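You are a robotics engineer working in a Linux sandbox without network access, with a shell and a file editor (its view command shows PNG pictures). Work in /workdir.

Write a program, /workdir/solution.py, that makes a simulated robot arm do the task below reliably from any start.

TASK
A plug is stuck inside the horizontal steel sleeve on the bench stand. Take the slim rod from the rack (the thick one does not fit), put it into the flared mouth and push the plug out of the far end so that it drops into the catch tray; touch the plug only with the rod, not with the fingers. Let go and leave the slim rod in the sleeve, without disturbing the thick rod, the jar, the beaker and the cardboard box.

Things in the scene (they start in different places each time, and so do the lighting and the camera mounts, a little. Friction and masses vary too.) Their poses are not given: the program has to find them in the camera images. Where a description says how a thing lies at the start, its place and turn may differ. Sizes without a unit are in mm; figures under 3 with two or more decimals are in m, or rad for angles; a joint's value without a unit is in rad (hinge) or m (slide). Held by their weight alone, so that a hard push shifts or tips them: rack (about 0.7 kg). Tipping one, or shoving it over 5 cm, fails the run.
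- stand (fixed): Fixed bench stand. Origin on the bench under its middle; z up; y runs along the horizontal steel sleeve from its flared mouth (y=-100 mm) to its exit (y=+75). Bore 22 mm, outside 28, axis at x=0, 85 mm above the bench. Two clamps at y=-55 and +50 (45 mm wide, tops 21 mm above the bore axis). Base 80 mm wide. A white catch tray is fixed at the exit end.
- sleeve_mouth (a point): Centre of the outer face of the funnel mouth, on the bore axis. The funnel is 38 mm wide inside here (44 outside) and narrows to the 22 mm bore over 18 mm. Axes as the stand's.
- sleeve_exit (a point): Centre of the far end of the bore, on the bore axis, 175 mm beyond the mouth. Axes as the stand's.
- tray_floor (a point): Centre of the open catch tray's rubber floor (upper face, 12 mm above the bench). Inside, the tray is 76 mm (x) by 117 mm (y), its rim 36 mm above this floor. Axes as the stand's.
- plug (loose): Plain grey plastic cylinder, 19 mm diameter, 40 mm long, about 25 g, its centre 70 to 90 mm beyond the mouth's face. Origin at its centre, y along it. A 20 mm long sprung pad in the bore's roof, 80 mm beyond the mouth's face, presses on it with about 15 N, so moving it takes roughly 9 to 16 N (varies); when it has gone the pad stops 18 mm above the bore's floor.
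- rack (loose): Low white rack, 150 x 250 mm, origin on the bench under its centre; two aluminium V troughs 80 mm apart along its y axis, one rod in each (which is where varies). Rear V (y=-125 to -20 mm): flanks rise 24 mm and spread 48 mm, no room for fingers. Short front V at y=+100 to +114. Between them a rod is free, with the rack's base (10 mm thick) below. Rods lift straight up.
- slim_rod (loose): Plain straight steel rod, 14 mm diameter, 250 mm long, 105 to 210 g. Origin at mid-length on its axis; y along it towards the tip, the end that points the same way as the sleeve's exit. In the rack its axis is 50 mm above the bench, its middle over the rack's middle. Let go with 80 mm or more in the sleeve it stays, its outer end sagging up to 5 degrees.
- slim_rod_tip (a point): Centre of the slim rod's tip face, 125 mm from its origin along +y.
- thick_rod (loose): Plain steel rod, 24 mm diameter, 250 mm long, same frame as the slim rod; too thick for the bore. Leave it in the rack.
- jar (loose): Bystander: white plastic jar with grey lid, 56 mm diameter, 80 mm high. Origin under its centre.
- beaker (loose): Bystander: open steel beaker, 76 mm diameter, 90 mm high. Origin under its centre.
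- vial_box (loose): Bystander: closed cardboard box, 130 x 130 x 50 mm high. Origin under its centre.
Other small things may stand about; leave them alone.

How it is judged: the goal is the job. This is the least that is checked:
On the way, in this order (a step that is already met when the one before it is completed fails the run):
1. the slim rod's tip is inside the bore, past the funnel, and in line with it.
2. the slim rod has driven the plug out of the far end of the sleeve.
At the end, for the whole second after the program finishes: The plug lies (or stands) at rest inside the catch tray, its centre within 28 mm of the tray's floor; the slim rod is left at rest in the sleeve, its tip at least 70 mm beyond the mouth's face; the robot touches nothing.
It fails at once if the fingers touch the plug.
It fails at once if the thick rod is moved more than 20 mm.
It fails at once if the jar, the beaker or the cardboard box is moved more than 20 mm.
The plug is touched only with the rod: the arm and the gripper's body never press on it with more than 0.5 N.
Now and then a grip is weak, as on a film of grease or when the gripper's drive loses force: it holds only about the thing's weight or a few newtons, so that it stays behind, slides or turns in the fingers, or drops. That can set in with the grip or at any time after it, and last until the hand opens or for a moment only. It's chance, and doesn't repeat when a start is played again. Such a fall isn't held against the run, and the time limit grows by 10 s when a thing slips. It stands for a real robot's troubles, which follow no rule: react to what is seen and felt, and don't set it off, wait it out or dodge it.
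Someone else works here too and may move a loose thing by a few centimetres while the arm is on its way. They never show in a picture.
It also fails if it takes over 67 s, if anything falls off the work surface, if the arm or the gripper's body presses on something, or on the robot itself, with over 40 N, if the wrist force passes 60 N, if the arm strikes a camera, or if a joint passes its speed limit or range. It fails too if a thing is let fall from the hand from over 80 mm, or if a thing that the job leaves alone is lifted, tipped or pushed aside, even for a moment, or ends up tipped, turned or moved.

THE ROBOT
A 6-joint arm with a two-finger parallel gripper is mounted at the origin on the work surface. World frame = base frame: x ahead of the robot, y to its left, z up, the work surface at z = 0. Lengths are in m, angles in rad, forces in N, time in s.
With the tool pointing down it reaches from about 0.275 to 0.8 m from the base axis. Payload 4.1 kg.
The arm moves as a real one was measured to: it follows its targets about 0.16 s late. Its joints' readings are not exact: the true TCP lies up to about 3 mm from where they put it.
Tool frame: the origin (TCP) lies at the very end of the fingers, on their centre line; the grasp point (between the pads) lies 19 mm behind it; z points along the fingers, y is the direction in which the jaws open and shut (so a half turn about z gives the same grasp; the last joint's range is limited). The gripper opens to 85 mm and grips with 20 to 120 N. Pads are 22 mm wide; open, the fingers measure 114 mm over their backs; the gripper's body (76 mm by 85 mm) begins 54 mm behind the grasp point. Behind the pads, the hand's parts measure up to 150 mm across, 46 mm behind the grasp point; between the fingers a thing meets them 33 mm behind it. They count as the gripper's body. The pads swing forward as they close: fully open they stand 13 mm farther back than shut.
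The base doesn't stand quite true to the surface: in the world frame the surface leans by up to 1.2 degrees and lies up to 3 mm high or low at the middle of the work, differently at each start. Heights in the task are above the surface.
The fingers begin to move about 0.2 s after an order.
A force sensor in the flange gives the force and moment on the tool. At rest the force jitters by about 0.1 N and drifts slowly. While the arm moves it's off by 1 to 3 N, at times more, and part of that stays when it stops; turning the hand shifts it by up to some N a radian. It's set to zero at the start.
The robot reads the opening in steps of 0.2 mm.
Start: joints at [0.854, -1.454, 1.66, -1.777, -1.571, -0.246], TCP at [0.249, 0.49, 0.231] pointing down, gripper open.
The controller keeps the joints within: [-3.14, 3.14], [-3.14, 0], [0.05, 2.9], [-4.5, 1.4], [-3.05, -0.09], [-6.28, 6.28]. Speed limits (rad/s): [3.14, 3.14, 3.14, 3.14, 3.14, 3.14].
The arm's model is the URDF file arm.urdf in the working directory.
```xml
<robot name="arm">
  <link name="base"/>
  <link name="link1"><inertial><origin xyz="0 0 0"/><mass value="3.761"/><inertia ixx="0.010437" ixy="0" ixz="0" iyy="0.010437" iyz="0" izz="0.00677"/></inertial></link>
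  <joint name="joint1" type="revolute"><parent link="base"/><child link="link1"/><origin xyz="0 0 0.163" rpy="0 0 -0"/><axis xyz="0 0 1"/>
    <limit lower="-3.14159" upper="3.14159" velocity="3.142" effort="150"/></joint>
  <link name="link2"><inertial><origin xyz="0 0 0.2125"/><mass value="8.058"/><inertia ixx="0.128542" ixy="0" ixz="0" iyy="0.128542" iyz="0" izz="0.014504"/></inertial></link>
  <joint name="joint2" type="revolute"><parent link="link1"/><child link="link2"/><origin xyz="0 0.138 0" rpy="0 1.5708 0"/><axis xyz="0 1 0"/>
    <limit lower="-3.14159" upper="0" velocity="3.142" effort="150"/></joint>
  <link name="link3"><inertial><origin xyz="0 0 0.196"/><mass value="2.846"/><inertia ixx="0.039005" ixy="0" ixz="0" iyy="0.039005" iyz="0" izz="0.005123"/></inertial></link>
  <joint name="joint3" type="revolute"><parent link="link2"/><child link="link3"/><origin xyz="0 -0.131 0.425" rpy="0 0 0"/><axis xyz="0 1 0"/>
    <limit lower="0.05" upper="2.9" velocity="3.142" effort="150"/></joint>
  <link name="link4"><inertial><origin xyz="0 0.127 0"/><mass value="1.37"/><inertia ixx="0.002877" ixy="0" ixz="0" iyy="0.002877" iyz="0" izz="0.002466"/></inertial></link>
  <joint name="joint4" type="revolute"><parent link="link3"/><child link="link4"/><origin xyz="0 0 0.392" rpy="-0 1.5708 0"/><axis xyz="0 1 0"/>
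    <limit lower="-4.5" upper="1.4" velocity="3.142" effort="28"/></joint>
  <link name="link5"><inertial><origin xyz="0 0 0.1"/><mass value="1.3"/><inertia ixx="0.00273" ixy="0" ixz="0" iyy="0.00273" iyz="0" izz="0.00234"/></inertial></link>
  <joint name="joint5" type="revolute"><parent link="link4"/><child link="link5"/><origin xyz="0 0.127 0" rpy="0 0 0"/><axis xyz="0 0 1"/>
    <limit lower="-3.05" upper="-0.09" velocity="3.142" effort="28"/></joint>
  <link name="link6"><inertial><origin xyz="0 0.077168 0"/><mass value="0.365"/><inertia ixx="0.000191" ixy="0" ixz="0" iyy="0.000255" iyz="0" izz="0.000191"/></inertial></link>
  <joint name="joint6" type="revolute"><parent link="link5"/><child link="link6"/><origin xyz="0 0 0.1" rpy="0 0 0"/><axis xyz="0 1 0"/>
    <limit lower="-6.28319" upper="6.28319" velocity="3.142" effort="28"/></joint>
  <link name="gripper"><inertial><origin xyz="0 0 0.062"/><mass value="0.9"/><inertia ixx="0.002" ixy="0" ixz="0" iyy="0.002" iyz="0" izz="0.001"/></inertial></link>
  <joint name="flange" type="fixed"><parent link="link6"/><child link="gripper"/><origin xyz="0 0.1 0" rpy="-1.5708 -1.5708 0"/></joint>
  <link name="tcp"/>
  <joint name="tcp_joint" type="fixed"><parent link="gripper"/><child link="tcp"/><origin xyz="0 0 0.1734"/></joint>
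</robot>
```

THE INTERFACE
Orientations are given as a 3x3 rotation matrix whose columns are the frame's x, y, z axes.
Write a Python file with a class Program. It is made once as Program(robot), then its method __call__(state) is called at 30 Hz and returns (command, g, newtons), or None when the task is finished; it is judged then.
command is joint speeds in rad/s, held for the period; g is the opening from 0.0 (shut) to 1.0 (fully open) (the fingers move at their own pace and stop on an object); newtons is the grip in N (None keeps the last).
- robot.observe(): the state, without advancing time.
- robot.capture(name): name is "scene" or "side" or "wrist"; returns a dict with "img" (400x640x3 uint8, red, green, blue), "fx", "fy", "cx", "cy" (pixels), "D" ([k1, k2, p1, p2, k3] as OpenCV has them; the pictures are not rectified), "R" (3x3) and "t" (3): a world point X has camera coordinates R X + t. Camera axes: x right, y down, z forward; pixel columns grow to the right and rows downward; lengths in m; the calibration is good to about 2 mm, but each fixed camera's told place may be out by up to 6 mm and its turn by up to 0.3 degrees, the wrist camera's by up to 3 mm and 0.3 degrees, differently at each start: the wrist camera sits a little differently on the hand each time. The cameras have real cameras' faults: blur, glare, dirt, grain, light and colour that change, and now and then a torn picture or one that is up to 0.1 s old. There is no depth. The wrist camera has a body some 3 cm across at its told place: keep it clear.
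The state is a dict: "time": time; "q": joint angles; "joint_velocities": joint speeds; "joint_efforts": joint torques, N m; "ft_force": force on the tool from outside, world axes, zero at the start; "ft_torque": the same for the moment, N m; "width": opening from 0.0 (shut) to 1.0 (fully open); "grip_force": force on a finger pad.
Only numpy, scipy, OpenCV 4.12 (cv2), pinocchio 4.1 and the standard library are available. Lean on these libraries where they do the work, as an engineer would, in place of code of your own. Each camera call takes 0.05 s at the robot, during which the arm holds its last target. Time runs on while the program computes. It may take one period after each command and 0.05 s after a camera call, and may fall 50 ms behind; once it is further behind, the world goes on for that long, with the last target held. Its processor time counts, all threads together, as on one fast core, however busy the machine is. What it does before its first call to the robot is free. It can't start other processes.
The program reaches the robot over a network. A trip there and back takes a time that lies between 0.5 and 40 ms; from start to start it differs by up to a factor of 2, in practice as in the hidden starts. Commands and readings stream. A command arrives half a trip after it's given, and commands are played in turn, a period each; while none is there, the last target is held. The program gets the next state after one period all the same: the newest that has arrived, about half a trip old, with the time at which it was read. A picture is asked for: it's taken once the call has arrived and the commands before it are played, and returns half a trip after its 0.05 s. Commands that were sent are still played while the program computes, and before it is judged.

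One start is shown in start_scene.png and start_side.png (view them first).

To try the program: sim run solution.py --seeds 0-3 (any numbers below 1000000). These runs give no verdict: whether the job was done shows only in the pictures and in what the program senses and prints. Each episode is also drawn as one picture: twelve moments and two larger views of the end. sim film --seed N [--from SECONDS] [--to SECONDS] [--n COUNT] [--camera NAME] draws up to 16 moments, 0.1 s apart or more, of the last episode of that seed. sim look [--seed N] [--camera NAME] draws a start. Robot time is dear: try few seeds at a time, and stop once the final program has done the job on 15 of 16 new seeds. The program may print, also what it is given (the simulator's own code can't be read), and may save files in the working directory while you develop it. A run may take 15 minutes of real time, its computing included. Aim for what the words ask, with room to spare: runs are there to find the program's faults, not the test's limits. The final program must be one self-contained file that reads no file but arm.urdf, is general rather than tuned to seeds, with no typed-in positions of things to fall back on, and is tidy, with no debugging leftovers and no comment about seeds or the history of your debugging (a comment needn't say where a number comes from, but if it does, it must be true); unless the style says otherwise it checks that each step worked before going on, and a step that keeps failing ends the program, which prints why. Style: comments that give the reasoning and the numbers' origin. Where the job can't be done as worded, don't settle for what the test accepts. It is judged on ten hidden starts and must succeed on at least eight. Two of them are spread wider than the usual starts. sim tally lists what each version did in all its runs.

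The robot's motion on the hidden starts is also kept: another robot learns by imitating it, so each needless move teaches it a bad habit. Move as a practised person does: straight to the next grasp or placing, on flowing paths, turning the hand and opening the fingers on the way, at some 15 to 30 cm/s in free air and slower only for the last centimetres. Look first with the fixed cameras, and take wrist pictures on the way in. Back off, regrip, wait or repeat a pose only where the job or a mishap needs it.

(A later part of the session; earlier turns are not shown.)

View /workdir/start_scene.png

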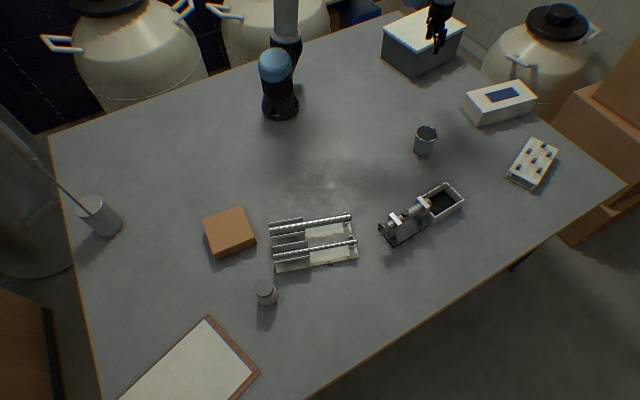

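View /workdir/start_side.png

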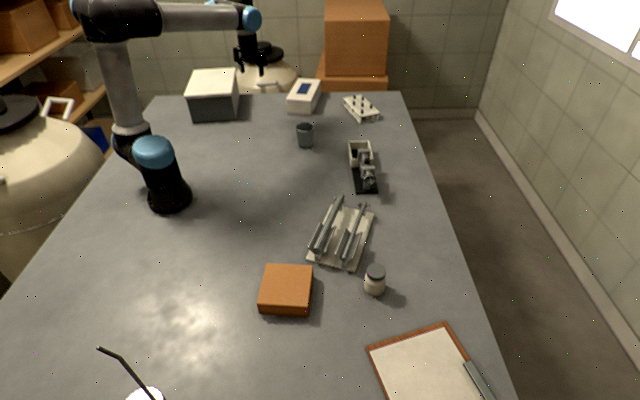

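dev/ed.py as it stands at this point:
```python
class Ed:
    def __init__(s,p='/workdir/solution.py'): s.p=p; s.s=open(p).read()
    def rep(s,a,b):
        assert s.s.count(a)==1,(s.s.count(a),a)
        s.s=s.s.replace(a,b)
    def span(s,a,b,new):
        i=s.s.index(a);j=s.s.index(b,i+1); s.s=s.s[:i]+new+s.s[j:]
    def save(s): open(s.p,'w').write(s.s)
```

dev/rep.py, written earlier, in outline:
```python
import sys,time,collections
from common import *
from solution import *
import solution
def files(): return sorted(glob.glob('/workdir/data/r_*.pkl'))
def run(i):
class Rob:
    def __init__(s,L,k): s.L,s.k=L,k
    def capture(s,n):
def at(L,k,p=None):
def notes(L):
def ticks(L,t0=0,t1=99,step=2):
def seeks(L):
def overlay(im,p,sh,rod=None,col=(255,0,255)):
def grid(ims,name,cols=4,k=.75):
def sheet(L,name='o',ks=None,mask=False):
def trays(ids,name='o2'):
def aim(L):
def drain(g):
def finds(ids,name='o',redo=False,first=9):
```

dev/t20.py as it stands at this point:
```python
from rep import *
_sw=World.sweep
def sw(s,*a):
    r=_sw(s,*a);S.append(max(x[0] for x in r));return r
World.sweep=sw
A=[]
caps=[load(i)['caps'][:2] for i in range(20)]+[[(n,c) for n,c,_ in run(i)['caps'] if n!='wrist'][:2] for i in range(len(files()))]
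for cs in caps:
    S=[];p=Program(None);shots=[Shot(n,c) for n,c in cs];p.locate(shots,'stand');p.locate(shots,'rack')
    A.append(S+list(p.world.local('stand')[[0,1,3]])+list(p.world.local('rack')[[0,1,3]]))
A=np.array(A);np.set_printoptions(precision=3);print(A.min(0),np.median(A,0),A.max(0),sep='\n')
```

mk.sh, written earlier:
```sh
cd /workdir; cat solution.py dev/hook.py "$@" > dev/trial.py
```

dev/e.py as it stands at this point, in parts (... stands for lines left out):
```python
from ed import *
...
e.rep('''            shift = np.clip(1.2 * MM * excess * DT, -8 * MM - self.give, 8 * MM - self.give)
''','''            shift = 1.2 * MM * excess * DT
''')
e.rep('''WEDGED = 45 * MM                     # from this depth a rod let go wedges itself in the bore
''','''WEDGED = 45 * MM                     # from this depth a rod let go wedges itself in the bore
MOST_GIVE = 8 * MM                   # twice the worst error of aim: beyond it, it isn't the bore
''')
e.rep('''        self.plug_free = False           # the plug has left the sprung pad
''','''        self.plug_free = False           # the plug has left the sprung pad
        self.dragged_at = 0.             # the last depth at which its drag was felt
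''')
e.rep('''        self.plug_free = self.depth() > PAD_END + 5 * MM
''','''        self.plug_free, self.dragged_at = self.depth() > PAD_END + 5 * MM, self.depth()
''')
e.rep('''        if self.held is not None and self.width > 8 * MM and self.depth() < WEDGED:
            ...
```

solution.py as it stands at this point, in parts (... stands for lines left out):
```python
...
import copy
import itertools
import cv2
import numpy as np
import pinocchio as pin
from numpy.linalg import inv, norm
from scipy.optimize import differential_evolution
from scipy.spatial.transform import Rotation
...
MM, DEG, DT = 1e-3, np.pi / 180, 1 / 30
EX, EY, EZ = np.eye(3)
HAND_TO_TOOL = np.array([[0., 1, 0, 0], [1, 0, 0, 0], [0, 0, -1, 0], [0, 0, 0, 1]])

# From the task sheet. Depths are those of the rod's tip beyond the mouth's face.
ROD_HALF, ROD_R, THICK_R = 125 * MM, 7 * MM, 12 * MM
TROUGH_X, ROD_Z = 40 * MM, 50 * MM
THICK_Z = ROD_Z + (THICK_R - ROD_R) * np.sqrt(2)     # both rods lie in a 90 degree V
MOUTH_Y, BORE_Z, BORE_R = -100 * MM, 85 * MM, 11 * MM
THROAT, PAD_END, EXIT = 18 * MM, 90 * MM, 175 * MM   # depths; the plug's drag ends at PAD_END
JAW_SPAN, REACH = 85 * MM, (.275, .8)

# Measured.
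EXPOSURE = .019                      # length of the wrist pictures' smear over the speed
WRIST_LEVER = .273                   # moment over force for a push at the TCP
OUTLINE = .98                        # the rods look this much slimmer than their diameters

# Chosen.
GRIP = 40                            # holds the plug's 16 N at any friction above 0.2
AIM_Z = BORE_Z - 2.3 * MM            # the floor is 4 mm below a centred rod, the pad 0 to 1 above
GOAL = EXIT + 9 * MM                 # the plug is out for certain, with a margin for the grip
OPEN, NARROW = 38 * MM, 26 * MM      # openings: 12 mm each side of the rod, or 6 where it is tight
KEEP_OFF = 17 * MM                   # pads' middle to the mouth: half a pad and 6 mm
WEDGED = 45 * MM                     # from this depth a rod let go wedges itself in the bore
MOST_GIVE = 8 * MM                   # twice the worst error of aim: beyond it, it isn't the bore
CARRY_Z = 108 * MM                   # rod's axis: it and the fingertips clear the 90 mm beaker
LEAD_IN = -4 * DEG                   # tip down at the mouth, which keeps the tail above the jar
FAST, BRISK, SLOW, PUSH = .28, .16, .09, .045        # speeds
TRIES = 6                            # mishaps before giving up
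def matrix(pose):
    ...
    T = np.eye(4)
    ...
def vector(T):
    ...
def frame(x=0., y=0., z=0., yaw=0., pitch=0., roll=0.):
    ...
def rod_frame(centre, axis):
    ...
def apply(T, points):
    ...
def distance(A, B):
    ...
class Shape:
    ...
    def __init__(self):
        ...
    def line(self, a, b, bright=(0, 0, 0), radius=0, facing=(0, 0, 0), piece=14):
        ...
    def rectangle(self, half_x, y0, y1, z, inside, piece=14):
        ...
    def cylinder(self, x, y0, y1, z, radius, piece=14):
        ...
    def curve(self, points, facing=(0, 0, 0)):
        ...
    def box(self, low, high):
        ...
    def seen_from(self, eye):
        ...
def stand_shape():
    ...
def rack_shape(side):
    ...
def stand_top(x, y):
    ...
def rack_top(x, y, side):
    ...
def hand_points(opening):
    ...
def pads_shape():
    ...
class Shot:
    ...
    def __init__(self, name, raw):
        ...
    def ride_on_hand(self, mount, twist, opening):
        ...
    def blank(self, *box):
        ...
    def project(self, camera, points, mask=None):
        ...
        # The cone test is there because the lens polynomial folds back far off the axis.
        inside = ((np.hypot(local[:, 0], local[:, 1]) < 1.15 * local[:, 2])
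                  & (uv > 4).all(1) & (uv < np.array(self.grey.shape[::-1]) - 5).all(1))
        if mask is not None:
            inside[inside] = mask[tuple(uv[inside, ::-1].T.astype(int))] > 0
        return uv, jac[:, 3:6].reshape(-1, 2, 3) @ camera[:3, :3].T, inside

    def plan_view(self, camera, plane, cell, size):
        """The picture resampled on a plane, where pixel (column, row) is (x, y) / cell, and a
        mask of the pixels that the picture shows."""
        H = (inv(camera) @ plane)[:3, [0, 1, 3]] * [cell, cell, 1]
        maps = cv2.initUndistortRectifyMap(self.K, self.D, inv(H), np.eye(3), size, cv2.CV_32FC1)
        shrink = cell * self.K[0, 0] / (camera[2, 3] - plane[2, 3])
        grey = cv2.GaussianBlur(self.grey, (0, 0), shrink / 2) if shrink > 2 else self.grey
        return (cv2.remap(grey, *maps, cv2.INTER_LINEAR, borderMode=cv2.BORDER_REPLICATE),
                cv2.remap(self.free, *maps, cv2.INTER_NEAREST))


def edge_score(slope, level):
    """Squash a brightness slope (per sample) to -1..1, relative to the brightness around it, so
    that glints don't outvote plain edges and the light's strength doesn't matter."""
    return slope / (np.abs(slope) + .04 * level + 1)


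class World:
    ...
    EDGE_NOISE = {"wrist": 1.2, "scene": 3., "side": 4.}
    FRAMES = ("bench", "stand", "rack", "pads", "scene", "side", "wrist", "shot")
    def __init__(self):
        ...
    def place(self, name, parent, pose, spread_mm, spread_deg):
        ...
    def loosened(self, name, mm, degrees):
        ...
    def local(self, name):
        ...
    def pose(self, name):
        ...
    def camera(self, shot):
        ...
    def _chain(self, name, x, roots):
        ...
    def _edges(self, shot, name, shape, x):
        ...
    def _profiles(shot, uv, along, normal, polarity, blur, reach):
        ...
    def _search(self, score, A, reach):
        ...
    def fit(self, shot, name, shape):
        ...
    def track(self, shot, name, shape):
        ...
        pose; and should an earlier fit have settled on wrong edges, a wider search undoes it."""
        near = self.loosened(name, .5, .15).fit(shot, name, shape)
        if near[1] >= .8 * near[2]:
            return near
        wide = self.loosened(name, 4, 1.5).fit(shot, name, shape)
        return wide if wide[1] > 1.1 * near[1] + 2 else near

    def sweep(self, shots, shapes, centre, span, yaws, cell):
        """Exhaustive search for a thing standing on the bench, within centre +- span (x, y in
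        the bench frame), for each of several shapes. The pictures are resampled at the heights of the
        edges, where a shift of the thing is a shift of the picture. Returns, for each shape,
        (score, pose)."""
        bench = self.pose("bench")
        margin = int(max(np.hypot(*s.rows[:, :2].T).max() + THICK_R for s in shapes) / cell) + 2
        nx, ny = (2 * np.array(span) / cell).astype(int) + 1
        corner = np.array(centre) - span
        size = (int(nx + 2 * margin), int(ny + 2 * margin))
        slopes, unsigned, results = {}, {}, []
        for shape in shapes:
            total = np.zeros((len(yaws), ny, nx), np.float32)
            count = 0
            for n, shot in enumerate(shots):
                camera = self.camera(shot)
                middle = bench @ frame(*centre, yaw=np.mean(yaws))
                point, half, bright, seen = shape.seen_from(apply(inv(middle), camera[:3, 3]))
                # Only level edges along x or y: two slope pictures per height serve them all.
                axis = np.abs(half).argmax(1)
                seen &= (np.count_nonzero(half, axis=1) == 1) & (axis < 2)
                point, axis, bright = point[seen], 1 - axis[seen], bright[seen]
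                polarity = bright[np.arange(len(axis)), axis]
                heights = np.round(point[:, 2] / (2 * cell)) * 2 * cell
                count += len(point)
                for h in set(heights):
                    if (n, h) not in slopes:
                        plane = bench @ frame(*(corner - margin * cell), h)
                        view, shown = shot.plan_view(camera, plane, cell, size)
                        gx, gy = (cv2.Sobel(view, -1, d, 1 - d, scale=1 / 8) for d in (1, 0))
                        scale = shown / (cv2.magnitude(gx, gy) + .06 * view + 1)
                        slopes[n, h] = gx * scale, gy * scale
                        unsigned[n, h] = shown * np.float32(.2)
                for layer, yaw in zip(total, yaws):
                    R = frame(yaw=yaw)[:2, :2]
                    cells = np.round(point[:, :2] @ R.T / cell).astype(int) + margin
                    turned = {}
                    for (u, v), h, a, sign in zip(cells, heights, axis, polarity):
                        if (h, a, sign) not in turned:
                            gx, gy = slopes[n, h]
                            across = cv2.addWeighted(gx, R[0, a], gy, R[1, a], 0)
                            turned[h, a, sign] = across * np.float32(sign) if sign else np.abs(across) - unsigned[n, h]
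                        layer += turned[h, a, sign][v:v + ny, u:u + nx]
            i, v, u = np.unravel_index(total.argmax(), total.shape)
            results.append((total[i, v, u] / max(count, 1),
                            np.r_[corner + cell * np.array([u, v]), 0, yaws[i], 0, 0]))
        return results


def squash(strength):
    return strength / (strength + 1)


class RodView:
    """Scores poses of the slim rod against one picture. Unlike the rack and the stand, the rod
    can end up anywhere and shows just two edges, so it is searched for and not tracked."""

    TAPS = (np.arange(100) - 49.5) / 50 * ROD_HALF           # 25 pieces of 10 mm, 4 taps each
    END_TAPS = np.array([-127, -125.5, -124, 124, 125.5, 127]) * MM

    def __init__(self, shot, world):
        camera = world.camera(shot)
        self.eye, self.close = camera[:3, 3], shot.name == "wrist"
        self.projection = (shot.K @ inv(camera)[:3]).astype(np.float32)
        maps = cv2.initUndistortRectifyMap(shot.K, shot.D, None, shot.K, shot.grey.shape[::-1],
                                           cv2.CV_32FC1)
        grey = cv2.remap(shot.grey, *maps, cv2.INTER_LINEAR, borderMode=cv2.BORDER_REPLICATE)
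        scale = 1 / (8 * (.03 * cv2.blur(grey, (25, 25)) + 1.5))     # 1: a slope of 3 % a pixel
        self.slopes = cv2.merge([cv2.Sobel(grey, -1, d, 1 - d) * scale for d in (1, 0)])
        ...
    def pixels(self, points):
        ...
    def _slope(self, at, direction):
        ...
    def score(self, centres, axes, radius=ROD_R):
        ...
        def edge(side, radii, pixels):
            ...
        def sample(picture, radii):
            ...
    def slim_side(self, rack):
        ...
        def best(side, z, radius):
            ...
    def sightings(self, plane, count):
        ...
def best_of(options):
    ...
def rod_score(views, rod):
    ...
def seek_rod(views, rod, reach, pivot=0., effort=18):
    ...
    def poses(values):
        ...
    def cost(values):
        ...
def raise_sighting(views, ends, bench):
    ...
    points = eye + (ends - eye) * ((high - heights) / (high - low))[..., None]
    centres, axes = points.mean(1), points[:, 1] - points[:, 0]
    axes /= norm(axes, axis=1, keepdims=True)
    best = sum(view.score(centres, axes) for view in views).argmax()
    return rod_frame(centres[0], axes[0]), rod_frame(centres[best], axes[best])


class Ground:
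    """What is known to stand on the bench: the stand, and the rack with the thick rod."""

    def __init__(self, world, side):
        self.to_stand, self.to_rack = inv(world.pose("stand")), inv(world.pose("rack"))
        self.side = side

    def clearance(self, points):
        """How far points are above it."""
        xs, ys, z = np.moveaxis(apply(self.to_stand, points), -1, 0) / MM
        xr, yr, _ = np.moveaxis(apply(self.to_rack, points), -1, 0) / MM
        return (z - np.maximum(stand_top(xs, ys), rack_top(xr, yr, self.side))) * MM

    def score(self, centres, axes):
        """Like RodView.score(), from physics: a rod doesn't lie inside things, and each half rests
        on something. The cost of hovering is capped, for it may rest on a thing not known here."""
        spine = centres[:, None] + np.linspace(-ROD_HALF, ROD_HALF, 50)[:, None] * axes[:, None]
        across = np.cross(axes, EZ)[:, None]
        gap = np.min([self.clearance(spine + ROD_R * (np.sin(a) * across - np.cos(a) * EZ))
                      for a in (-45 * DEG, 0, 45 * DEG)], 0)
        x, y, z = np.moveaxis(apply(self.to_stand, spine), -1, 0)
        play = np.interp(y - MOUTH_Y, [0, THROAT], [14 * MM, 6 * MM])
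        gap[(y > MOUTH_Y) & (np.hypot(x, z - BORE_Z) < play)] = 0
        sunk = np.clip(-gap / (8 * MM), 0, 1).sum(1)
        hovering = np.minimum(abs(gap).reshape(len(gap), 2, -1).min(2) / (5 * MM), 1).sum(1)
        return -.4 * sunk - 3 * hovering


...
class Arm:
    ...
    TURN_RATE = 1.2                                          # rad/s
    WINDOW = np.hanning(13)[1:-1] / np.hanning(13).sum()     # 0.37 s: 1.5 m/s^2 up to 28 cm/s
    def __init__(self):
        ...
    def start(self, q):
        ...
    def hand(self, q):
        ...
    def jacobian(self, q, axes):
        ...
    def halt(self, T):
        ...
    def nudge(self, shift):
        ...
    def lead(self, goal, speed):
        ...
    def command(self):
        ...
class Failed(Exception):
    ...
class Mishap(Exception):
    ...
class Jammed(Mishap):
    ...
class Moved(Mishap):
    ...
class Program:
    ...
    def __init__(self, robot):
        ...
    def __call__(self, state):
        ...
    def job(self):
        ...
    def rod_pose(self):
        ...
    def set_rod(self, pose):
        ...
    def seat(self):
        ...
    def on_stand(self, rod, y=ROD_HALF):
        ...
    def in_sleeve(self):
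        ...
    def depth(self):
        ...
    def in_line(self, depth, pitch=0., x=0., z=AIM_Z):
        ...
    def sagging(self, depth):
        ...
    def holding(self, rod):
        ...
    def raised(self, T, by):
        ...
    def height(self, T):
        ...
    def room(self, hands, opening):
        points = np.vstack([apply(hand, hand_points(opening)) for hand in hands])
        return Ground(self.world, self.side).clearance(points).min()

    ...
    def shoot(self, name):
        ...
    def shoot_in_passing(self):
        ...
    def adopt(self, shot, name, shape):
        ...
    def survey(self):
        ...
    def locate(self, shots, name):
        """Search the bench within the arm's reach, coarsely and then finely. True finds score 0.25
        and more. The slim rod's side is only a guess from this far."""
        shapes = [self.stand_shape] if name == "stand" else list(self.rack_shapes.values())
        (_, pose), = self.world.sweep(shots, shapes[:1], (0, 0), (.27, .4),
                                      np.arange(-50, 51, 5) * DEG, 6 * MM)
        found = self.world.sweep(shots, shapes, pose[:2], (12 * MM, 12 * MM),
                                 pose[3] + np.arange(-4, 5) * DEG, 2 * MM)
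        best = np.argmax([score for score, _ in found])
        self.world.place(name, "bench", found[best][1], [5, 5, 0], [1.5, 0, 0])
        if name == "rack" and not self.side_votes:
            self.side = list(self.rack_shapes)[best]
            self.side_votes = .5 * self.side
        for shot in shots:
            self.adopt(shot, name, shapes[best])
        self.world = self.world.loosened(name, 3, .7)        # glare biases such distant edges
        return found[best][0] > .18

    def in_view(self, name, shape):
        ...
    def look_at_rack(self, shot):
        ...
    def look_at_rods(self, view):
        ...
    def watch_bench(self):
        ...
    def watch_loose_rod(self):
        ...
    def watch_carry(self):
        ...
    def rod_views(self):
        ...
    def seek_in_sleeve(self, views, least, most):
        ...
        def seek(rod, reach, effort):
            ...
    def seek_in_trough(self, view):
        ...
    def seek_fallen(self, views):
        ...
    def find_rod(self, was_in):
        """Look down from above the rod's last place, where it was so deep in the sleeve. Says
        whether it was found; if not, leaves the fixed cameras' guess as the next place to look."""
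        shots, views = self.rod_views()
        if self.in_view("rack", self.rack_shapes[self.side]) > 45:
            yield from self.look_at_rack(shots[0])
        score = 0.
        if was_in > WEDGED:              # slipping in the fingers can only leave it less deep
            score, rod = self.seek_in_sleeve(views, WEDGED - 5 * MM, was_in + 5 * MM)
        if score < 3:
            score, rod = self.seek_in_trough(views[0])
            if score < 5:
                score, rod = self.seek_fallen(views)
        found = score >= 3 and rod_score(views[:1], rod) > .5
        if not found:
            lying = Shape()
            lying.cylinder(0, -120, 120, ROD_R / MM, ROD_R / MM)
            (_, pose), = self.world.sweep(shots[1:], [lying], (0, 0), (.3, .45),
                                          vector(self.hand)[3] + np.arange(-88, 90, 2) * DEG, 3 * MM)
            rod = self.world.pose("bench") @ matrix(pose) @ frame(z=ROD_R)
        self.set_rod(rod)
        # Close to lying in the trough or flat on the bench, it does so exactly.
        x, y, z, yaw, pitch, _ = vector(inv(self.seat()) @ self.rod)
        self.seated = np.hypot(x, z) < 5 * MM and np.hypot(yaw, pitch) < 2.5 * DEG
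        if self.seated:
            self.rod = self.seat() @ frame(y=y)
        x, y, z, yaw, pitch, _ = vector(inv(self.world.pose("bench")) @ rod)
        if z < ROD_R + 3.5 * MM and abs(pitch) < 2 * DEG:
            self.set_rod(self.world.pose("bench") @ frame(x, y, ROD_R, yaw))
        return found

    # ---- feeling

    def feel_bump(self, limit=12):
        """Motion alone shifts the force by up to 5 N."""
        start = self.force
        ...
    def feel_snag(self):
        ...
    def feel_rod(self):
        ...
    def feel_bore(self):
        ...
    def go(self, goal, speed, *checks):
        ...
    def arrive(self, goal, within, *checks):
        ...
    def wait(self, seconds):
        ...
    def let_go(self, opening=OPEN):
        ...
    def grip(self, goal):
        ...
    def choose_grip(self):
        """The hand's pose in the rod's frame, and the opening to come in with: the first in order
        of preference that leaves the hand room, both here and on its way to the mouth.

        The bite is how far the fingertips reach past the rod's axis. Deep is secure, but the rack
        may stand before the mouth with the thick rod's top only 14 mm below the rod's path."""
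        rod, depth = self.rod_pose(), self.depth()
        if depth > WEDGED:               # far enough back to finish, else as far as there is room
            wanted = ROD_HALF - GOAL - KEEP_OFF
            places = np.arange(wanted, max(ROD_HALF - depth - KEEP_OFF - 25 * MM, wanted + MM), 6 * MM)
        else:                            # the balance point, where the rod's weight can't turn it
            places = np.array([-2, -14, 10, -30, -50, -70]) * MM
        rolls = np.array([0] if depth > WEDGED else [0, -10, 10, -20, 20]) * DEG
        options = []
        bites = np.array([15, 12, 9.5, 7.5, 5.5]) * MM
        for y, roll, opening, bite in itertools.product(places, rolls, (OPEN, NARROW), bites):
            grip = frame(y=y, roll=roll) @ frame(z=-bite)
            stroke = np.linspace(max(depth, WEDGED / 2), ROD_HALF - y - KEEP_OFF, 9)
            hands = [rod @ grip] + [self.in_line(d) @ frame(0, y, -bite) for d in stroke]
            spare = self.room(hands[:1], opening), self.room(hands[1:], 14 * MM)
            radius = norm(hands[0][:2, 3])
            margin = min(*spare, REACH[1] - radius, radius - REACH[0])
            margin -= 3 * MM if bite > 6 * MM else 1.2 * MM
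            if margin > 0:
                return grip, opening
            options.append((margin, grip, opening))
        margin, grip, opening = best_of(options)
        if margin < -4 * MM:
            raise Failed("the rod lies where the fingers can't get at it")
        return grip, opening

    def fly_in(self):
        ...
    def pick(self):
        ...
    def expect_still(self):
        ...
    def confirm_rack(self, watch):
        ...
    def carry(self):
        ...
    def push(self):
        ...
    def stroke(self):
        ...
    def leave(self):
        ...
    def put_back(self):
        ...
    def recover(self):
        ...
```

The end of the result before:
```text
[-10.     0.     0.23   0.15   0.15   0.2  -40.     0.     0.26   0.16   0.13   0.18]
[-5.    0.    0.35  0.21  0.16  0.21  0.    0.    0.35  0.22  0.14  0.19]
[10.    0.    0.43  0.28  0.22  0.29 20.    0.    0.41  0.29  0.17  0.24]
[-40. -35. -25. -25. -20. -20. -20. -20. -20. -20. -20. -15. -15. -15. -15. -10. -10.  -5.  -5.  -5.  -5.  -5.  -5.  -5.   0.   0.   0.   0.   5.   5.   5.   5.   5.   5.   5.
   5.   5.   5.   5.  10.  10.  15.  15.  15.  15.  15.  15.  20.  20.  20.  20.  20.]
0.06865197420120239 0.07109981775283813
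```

```bash
cd /workdir/dev; export OMP_NUM_THREADS=1 OPENBLAS_NUM_THREADS=1; cat > e.py <<'E'
from ed import *
e=Ed()
e.rep("np.arange(-50, 51, 5) * DEG, 6 * MM)","np.arange(-75, 76, 5) * DEG, 6 * MM)")
e.save()
E
python3 e.py; cat > t22.py <<'E'
from rep import *
def find_rim(self, shots, radius, height):
    cell, corner = 2.5 * MM, np.array([-.35, -.5])
    plane, size = self.pose("bench") @ frame(*corner, height), (280, 400)
    total = 0.
    for shot in shots:
        view, shown = shot.plan_view(self.camera(shot), plane, cell, size)
        gx, gy = (cv2.Sobel(view, -1, d, 1 - d, scale=1 / 8) for d in (1, 0))
        scale = shown / (cv2.magnitude(gx, gy) + .06 * view + 1)
        for angle in np.arange(0, 360, 10) * DEG:
            c, s = np.cos(angle), np.sin(angle)
            radial = (abs(gx * c + gy * s) - abs(gy * c - gx * s)) * scale
            total = total + np.roll(radial, -np.round(np.array([s, c]) * radius / cell).astype(int), (0, 1))
    v, u = np.unravel_index(total.argmax(), total.shape)
    t=total.copy();t[max(v-12,0):v+13,max(u-12,0):u+13]=0
    return corner + cell * np.array([u, v]), total.max()/36, t.max()/36
ims=[]
for i in range(len(files())):
    L=run(i)
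    for k in [s['n'] for n,s in L['marks'] if n=='find_rod'][:1]+([21] if L['name']=='984398' else []):
        p=at(L,k);shots=[p.shoot(n) for n in('wrist','scene','side')];t=time.process_time()
        im=L['caps'][k+1][1]['img'].copy();o=[]
        for r,h,col in((.028,.08,(255,0,255)),(.038,.09,(0,255,0))):
            xy,s,s2=find_rim(p.world,shots,r,h);o+=[xy*1e3,'%.2f/%.2f'%(s,s2)]
            P=apply(p.world.pose('bench'),np.array([(xy[0]+r*np.cos(a),xy[1]+r*np.sin(a),h) for a in np.arange(12)*.5236]))
            for a in shots[1].project(p.world.camera(shots[1]),P)[0]: cv2.circle(im,tuple(a.astype(int).tolist()),2,col,-1)
        print(L['name'],k,*o,'%.2f'%(time.process_time()-t));ims.append(im)
grid(ims,'o')
E
python3 t22.py
```

View /workdir/pics/o.png

```text
153557 12 [-125.   297.5] 0.82/0.68 [-117.5  280. ] 0.70/0.42 0.24
098629 13 [-77.5 327.5] 0.84/0.76 [-72.5 312.5] 0.90/0.46 0.53
237144 12 [ 142.5 -302.5] 0.68/0.53 [ -60. -115.] 0.54/0.50 0.73
876393 13 [  20. -345.] 0.60/0.55 [-65.  232.5] 0.62/0.49 0.58
305052 13 [  30. -315.] 0.92/0.44 [-62.5 257.5] 0.52/0.49 0.22
635686 12 [-142.5  310. ] 0.87/0.66 [-135.   292.5] 0.89/0.50 0.52
983776 10 [-70. 310.] 0.97/0.78 [-67.5 287.5] 0.79/0.49 0.70
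644844 12 [-10. 145.] 0.59/0.50 [-150.  270.] 0.56/0.44 0.27
161391 12 [ 120. -345.] 0.77/0.48 [-107.5  282.5] 0.40/0.38 0.23
916557 10 [-67.5 252.5] 0.64/0.60 [-57.5 242.5] 0.51/0.46 0.23
506873 12 [-122.5  265. ] 0.72/0.61 [-120.  245.] 0.76/0.42 0.40
737417 12 [  82.5 -335. ] 0.56/0.43 [ 45.  202.5] 0.45/0.42 0.23
286651 14 [ 80.  317.5] 0.47/0.45 [-150.   317.5] 0.54/0.46 0.22
984398 9 [ 105.  -302.5] 0.53/0.43 [ 122.5 -150. ] 0.36/0.35 0.25
984398 21 [ 105. -315.] 0.67/0.43 [-70. 330.] 0.49/0.45 0.26
752594 14 [  25. -290.] 0.71/0.60 [-115.  285.] 0.67/0.45 0.24
```

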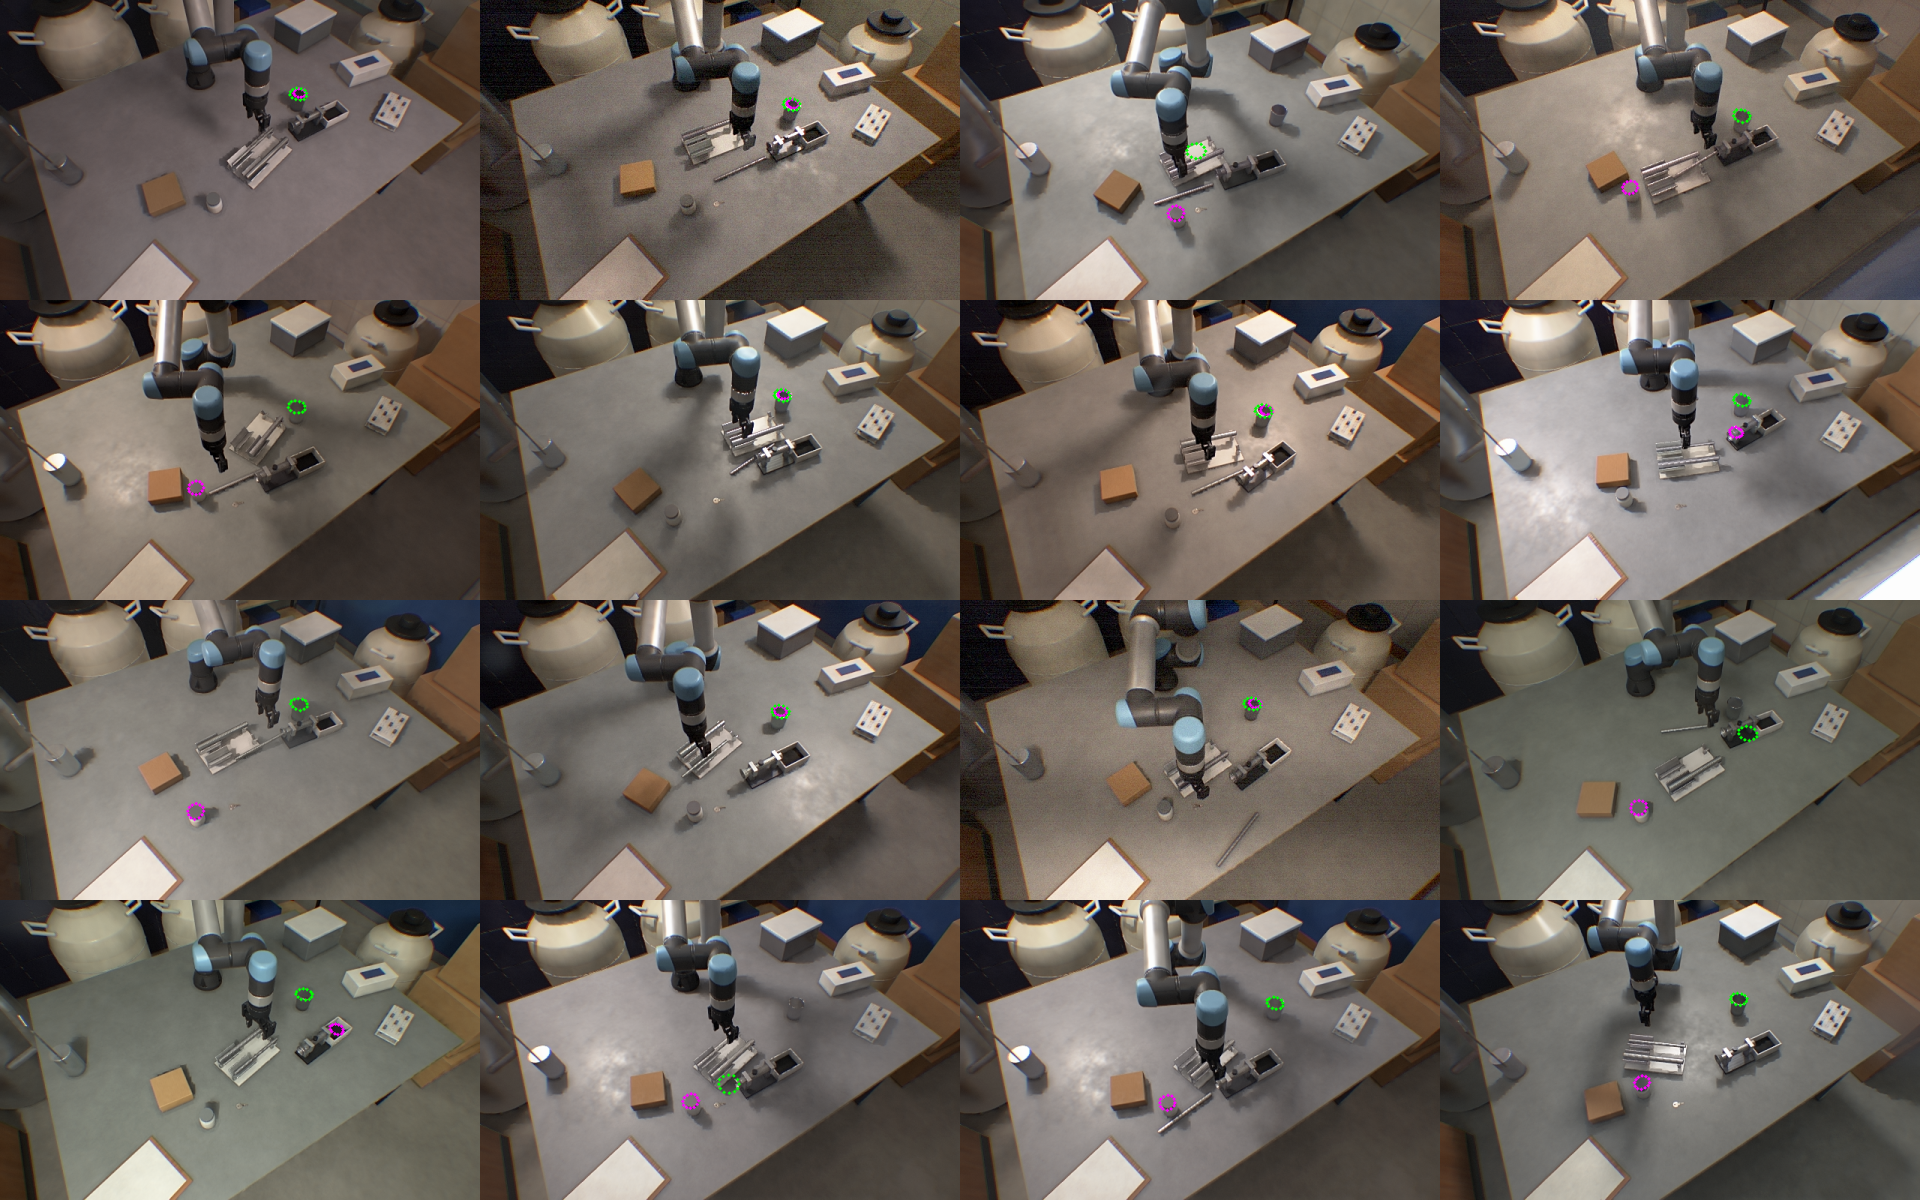

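```bash
cd /workdir/dev; export OMP_NUM_THREADS=1 OPENBLAS_NUM_THREADS=1; cat > e.py <<'E'
from ed import *
e=Ed()
e.rep('''JAW_SPAN, REACH = 85 * MM, (.275, .8)
''','''POTS = (38 * MM, 90 * MM), (28 * MM, 80 * MM)        # radius and height of the beaker and the jar
JAW_SPAN, REACH = 85 * MM, (.275, .8)
''')
e.span("    def plan_view(self","def edge_score",'''    def plan_slopes(self, camera, plane, cell, size):
        """The picture resampled on a plane, where pixel (column, row) is (x, y) / cell. Returns its
        slopes along x and y, squashed as in edge_score(), and a mask of what the picture shows."""
        H = (inv(camera) @ plane)[:3, [0, 1, 3]] * [cell, cell, 1]
        maps = cv2.initUndistortRectifyMap(self.K, self.D, inv(H), np.eye(3), size, cv2.CV_32FC1)
        shrink = cell * self.K[0, 0] / (camera[2, 3] - plane[2, 3])
        grey = cv2.GaussianBlur(self.grey, (0, 0), shrink / 2) if shrink > 2 else self.grey
        view = cv2.remap(grey, *maps, cv2.INTER_LINEAR, borderMode=cv2.BORDER_REPLICATE)
        shown = cv2.remap(self.free, *maps, cv2.INTER_NEAREST).astype(np.float32)
        gx, gy = (cv2.Sobel(view, -1, d, 1 - d, scale=1 / 8) for d in (1, 0))
        scale = shown / (cv2.magnitude(gx, gy) + .06 * view + 1)
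        return gx * scale, gy * scale, shown


''')
e.span("    def sweep(self","def squash",'''    def sweep(self, shots, shapes, centre, span, yaws, cell):
        """Exhaustive search for a thing standing on the bench, within centre +- span (x, y in the
        bench frame). The pictures are resampled at the heights of the edges, where a shift of the
        thing is a shift of the picture. Returns (score, pose) for each of several shapes."""
        bench = self.pose("bench")
        margin = int(max(np.hypot(*s.rows[:, :2].T).max() + THICK_R for s in shapes) / cell) + 2
        nx, ny = (2 * np.array(span) / cell).astype(int) + 1
        corner = np.array(centre) - span
        size = (int(nx + 2 * margin), int(ny + 2 * margin))
        slopes, results = {}, []
        for shape in shapes:
            total = np.zeros((len(yaws), ny, nx), np.float32)
            count = 0
            for n, shot in enumerate(shots):
                camera = self.camera(shot)
                middle = bench @ frame(*centre, yaw=np.mean(yaws))
                point, half, bright, seen = shape.seen_from(apply(inv(middle), camera[:3, 3]))
                # Only level edges along x or y: two slope pictures per height serve them all.
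                axis = np.abs(half).argmax(1)
                seen &= (np.count_nonzero(half, axis=1) == 1) & (axis < 2)
                point, axis, bright = point[seen], 1 - axis[seen], bright[seen]
                polarity = bright[np.arange(len(axis)), axis]
                heights = np.round(point[:, 2] / (2 * cell)) * 2 * cell
                count += len(point)
                for h in set(heights):
                    if (n, h) not in slopes:
                        plane = bench @ frame(*(corner - margin * cell), h)
                        slopes[n, h] = shot.plan_slopes(camera, plane, cell, size)
                for layer, yaw in zip(total, yaws):
                    R = frame(yaw=yaw)[:2, :2]
                    cells = np.round(point[:, :2] @ R.T / cell).astype(int) + margin
                    turned = {}
                    for (u, v), h, a, sign in zip(cells, heights, axis, polarity):
                        if (h, a, sign) not in turned:
                            gx, gy, shown = slopes[n, h]
                            g = cv2.addWeighted(gx, R[0, a], gy, R[1, a], 0)
                            # An edge of either sign is docked what it would score by chance.
                            turned[h, a, sign] = g * int(sign) if sign else abs(g) - .2 * shown
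                        layer += turned[h, a, sign][v:v + ny, u:u + nx]
            i, v, u = np.unravel_index(total.argmax(), total.shape)
            results.append((total[i, v, u] / max(count, 1),
                            np.r_[corner + cell * np.array([u, v]), 0, yaws[i], 0, 0]))
        return results

    def find_rim(self, shots, radius, height, ground):
        """The centre of the best level circle of a given size and height over free bench. Slopes
        count for it along its radii and against it across them, so straight edges cancel."""
        cell, (nx, ny) = 2.5 * MM, (240, 360)
        plane = self.pose("bench") @ frame(-cell * nx / 2, -cell * ny / 2, height)
        total = np.zeros((ny, nx))
        for shot in shots:
            gx, gy, _ = shot.plan_slopes(self.camera(shot), plane, cell, (nx, ny))
            for angle in np.arange(0, 360, 10) * DEG:
                c, s = np.cos(angle), np.sin(angle)
                step = np.round(np.array([s, c]) * radius / cell).astype(int)
                total += np.roll(abs(gx * c + gy * s) - abs(gy * c - gx * s), -step, (0, 1))
        v, u = np.indices(total.shape) * cell
        centres = apply(plane, np.stack([u, v, 0 * u], -1))
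        taken = (ground.clearance(centres) < height - 5 * MM).astype(np.uint8)
        total[cv2.dilate(taken, None, iterations=int(.7 * radius / cell)) > 0] = -np.inf
        return centres.reshape(-1, 3)[total.argmax()]


''')
e.span('class Ground:','    def score(self, centres, axes):\n        """Like','''class Ground:
    """What is known to stand on the bench: the stand, the rack with the thick rod, and any pots
    (centre, radius, height) that have been looked for."""

    def __init__(self, world, side, pots=()):
        self.to_stand, self.to_rack = inv(world.pose("stand")), inv(world.pose("rack"))
        self.side, self.pots = side, pots

    def clearance(self, points):
        """How far points are above it."""
        xs, ys, z = np.moveaxis(apply(self.to_stand, points), -1, 0) / MM
        xr, yr, _ = np.moveaxis(apply(self.to_rack, points), -1, 0) / MM
        top = np.maximum(stand_top(xs, ys), rack_top(xr, yr, self.side)) * MM
        for centre, radius, height in self.pots:
            top[norm((points - centre)[..., :2], axis=-1) < radius + 5 * MM] = height
        return z * MM - top

''')
e.rep("return Ground(self.world, self.side).clearance(points).min()","return Ground(self.world, self.side, self.pots).clearance(points).min()")
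e.rep('''        self.plug_free = False  ''','''        self.pots = []                   # the beaker and the jar, once a fallen rod makes them matter
        self.plug_free = False  ''')
e.rep('''            self.set_rod(self.world.pose("bench") @ frame(x, y, ROD_R, yaw))
        return found
''','''            self.set_rod(self.world.pose("bench") @ frame(x, y, ROD_R, yaw))
        self.pots = []
        if z < ROD_Z - 10 * MM:          # only this low does the hand's wide part come down to them
            for radius, height in POTS:
                ground = Ground(self.world, self.side, self.pots)
                self.pots.append((self.world.find_rim(shots, radius, height, ground), radius, height))
        return found
''')
e.rep("[-2, -14, 10, -30, -50, -70]","[-2, -14, 10, 25, -30, -50, -70]")
e.save()
E
python3 e.py; python3 t20.py; cat > t22.py <<'E'
from rep import *
ims=[]
for i in range(len(files())):
    L=run(i)
    for k in [s['n'] for n,s in L['marks'] if n=='find_rod'][:1]+([21] if L['name']=='984398' else []):
        if L['name'] not in '098629 237144 305052 635686 983776 506873 737417 984398':continue
        p=at(L,k);drain(p.find_rod(p.depth()));sh=at(L,k).shoot('scene')
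        if not p.pots: continue
        im=L['caps'][k+1][1]['img'].copy()
        for (c,r,h),col in zip(p.pots,((0,255,0),(255,0,255))):
            P=c+np.array([(r*np.cos(a),r*np.sin(a),0) for a in np.arange(12)*.5236])
            for a in sh.project(p.world.camera(sh),P)[0]: cv2.circle(im,tuple(a.astype(int).tolist()),2,col,-1)
        try: g,o=p.choose_grip();print(L['name'],k,vector(g)*U,o)
        except Failed as f: print(L['name'],f)
        ims.append(im)
grid(ims,'o')
E
python3 t22.py
```

View /workdir/pics/o.png

```text
[ 0.231  0.26   0.266  0.253 -0.016 -0.025 -0.145 -0.127 -0.209 -0.695]
[ 0.351  0.4    0.361  0.371  0.086  0.092 -0.063 -0.056 -0.077  0.018]
[0.427 0.513 0.427 0.431 0.147 0.24  0.136 0.028 0.107 0.37 ]
098629 13 [ 0.  25.  -5.5 -0.   0.   0. ] 0.026000000000000002
237144 the rod lies where the fingers can't get at it
305052 13 [  0.  -50.   -5.5  -0.    0.    0. ] 0.026000000000000002
635686 12 [  1.  -70.   -5.4  -0.    0.  -10. ] 0.026000000000000002
983776 10 [  0.  -70.   -5.5  -0.    0.    0. ] 0.038
506873 the rod lies where the fingers can't get at it
737417 12 [ 0.  -2.  -5.5 -0.   0.   0. ] 0.038
984398 21 [-1.  10.  -5.4 -0.   0.  10. ] 0.026000000000000002
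```

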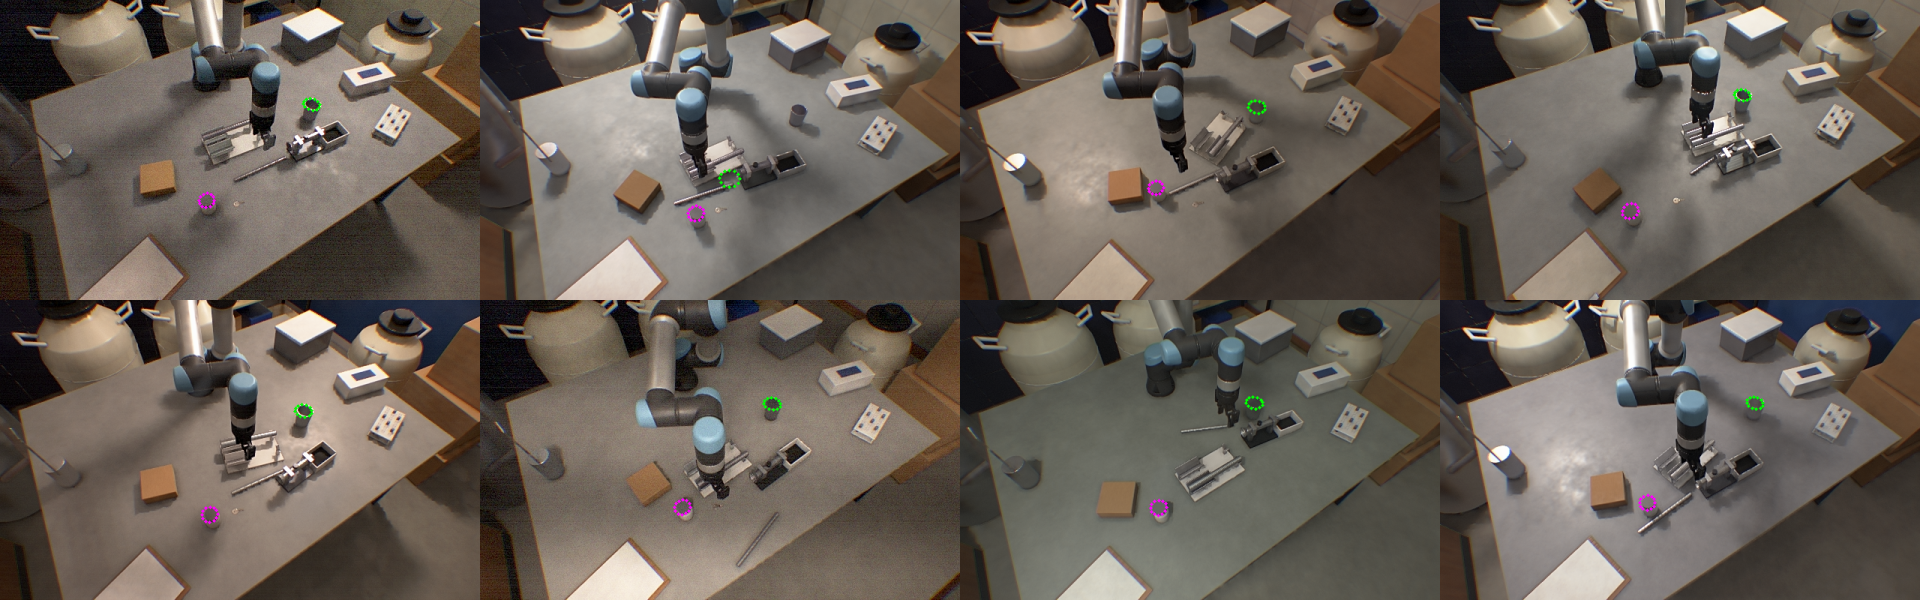

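```bash
cd /workdir/dev; export OMP_NUM_THREADS=1 OPENBLAS_NUM_THREADS=1; cat > e.py <<'E'
from ed import *
e=Ed()
e.rep('''    def find_rim(self, shots, radius, height, ground):
        """The centre of the best level circle of a given size and height over free bench. Slopes
        count for it along its radii and against it across them, so straight edges cancel."""''','''    def find_rim(self, shots, radius, height, ground, rod):
        """The centre of the best level circle of a given size and height that stands on neither
        the ground's things nor the rod. Slopes count for it along its radii and against it across
        them, so that straight edges cancel."""''')
e.rep('''        taken = (ground.clearance(centres) < height - 5 * MM).astype(np.uint8)
        total[cv2.dilate(taken, None, iterations=int(.7 * radius / cell)) > 0] = -np.inf
''','''        taken = ((ground.clearance(centres) < height - 5 * MM)
                 | (abs(apply(inv(rod), centres))[..., :2] < (ROD_R, ROD_HALF)).all(-1))
        free = cv2.distanceTransform(np.uint8(~taken), cv2.DIST_L2, 3) * cell
        total[free < radius - 6 * MM] = -np.inf
''')
e.rep('''                ground = Ground(self.world, self.side, self.pots)
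                self.pots.append((self.world.find_rim(shots, radius, height, ground), radius, height))
''','''                ground = Ground(self.world, self.side, self.pots)
                centre = self.world.find_rim(shots, radius, height, ground, rod)
                self.pots.append((centre, radius, height))
''')
e.rep('''        self.side, self.pots = side, pots
''','''        self.to_bench, self.side, self.pots = inv(world.pose("bench")), side, pots
''')
e.rep("xs, ys, z = np.moveaxis(apply(self.to_stand","xs, ys, _ = np.moveaxis(apply(self.to_stand")
e.rep("return z * MM - top","return apply(self.to_bench, points)[..., 2] - top")
e.save()
E
python3 e.py; python3 t22.py
```

View /workdir/pics/o.png

```text
098629 13 [ 0.  -2.  -5.5 -0.   0.   0. ] 0.038
237144 12 [ 0.  25.  -5.5 -0.   0.   0. ] 0.026000000000000002
305052 13 [ 0.  -2.  -5.5 -0.   0.   0. ] 0.038
635686 12 [  1.  -70.   -5.4  -0.    0.  -10. ] 0.026000000000000002
983776 10 [ 0.  -2.  -5.5 -0.   0.   0. ] 0.038
506873 the rod lies where the fingers can't get at it
737417 12 [ 0.  -2.  -5.5 -0.   0.   0. ] 0.038
984398 21 [-1.  10.  -5.4 -0.   0.  10. ] 0.026000000000000002
```

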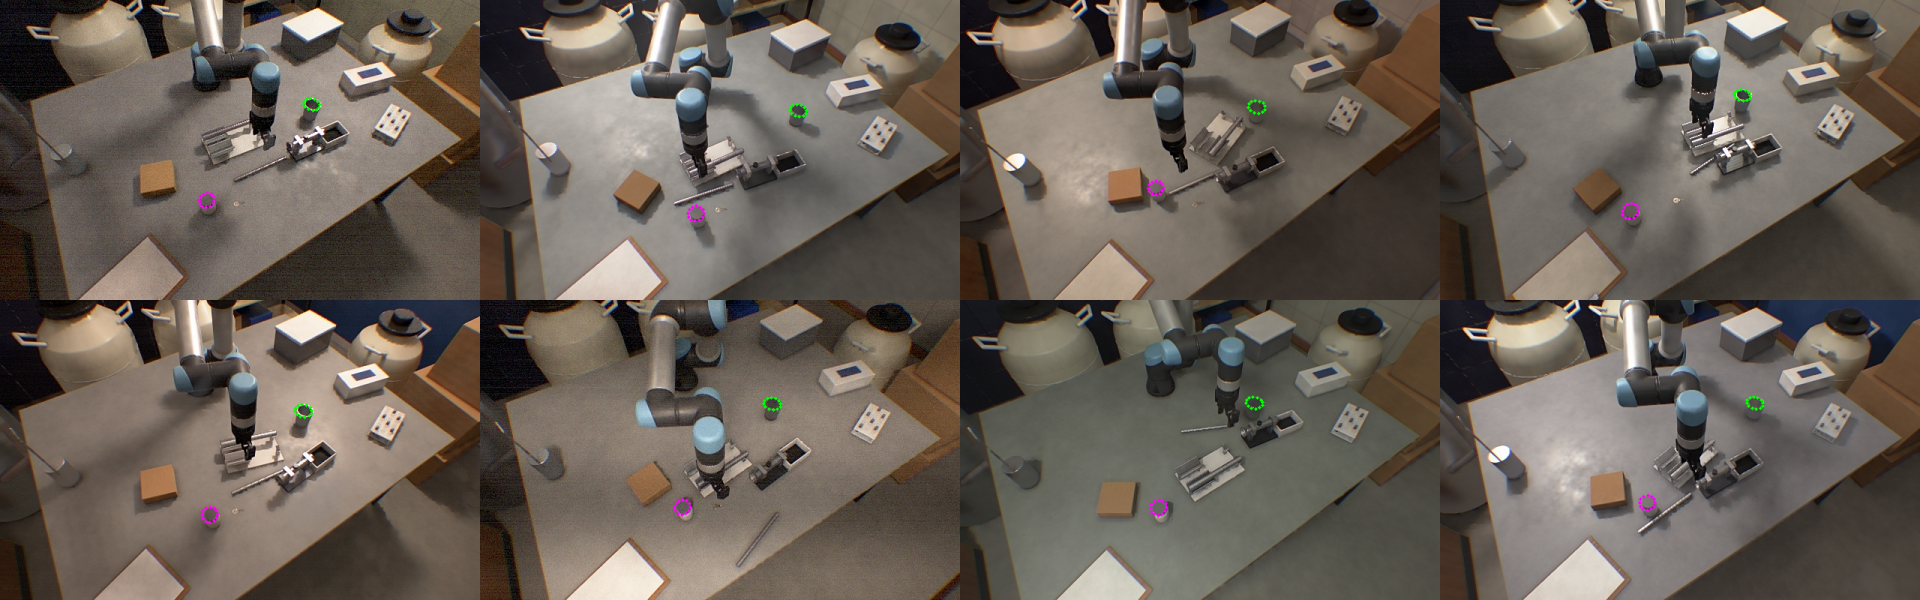

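```bash
cd /workdir; sh dev/mk.sh dev/drop.py; sim run dev/trial.py --seeds 35-38; sim tally | tail -2
```

```text
seed 35: ran (27.43 s, 3.78 s of it while the program computed)
  peaks (forces smoothed over 0.04 s; joint_speed as a share of its limit): {'wrist_N': 14.04, 'joint_speed': 0.3}
  printed:
    drop at +1.38
    At 7.3 s: the rod has slipped out of the fingers.
    Done at 24.5 s: the rod's tip is past the sleeve's exit.
    836846 pick@3.7 carry@5.3 stroke@7.0 recover@7.3 find_rod@8.8 [True seated=False depth=0 [662. -85.   4.   7.   0.]] find_rod@11.6 [True seated=False depth=0 [662. -84.   4.   7.   0.]] pick@13.6 carry@16.1 stroke@17.9 stroke@22.0 leave@23.5
seed 36: ran (25.14 s, 2.25 s of it while the program computed)
  peaks (forces smoothed over 0.04 s; joint_speed as a share of its limit): {'wrist_N': 5.72, 'joint_speed': 0.24}
  printed:
    drop at +1.43
    At 7.2 s: the rod has slipped out of the fingers.
    Done at 22.2 s: the rod's tip is past the sleeve's exit.
    239957 pick@3.6 carry@5.2 stroke@6.7 recover@7.2 find_rod@8.7 [True seated=False depth=0 [ 631. -110.    5.   -2.   -0.]] pick@11.3 carry@13.6 stroke@15.5 stroke@19.7 leave@21.2
seed 37: ran (37.43 s, 12.22 s of it while the program computed)
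  peaks (forces smoothed over 0.04 s; joint_speed as a share of its limit): {'wrist_N': 3.63, 'joint_speed': 0.28}
  printed:
    drop at +1.62
    At 7.2 s: the rod has slipped out of the fingers.
    At 17.5 s: the fingers closed to 0 mm, not on the slim rod.
    At 23.8 s: the fingers closed to 0 mm, not on the slim rod.
    At 29.5 s: the fingers closed to 0 mm, not on the slim rod.
    Stopped at 33.8 s: the rod lies where the fingers can't get at it.
    908358 pick@3.4 carry@5.0 stroke@6.0 recover@7.2 find_rod@8.8 [True seated=False depth=0 [ 502. -100.   72.  -18.   -1.]] find_rod@12.9 [True seated=False depth=0 [ 500. -102.   73.  -17.   -1.]] pick@15.3 recover@17.5 find_rod@19.1 [True seated=False depth=0 [ 500. -102.   73.  -17.   -1.]] pick@21.6 recover@23.8 find_rod@25.4 [True seated=False depth=0 [ 501. -100.   72.  -17.   -1.]] pick@27.3 recover@29.5 find_rod@31.1 [True seated=False depth=0 [459. -84.   4. -17.  -1.]] find_rod@33.6 [True seated=False depth=0 [460. -83.   4. -17.  -1.]]
seed 38: ran (36.65 s, 6.56 s of it while the program computed)
  peaks (forces smoothed over 0.04 s; joint_speed as a share of its limit): {'wrist_N': 5.86, 'joint_speed': 0.48}
  printed:
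    drop at +0.75
    At 6.3 s: the rod has slipped out of the fingers.
    At 12.3 s: the fingers closed to 0 mm, not on the slim rod.
    Done at 33.6 s: the rod's tip is past the sleeve's exit.
    019088 pick@3.3 carry@5.0 stroke@6.1 recover@6.3 find_rod@7.8 [True seated=False depth=0 [595. -57.  90.  15.   6.]] pick@10.1 recover@12.3 find_rod@13.8 [True seated=False depth=0 [684.  70.   9. -32.  -2.]] find_rod@17.2 [True seated=False depth=0 [682.  69.   9. -33.  -3.]] pick@19.8 carry@22.2 stroke@25.0 stroke@28.9 stroke@31.8 leave@32.6
seed 35 drawn, picture: /workdir/pics/film_61_35.png
seed 36 drawn, picture: /workdir/pics/film_61_36.png
seed 37 drawn, picture: /workdir/pics/film_61_37.png
seed 38 drawn, picture: /workdir/pics/film_61_38.png
4 run
version 14, dev/trial.py: 4 runs, on seeds 35-38; peak wrist force 14 N, highest fall 63 mm, largest shift of a thing to be left alone 6 mm
The program as it stands hasn't run.
```

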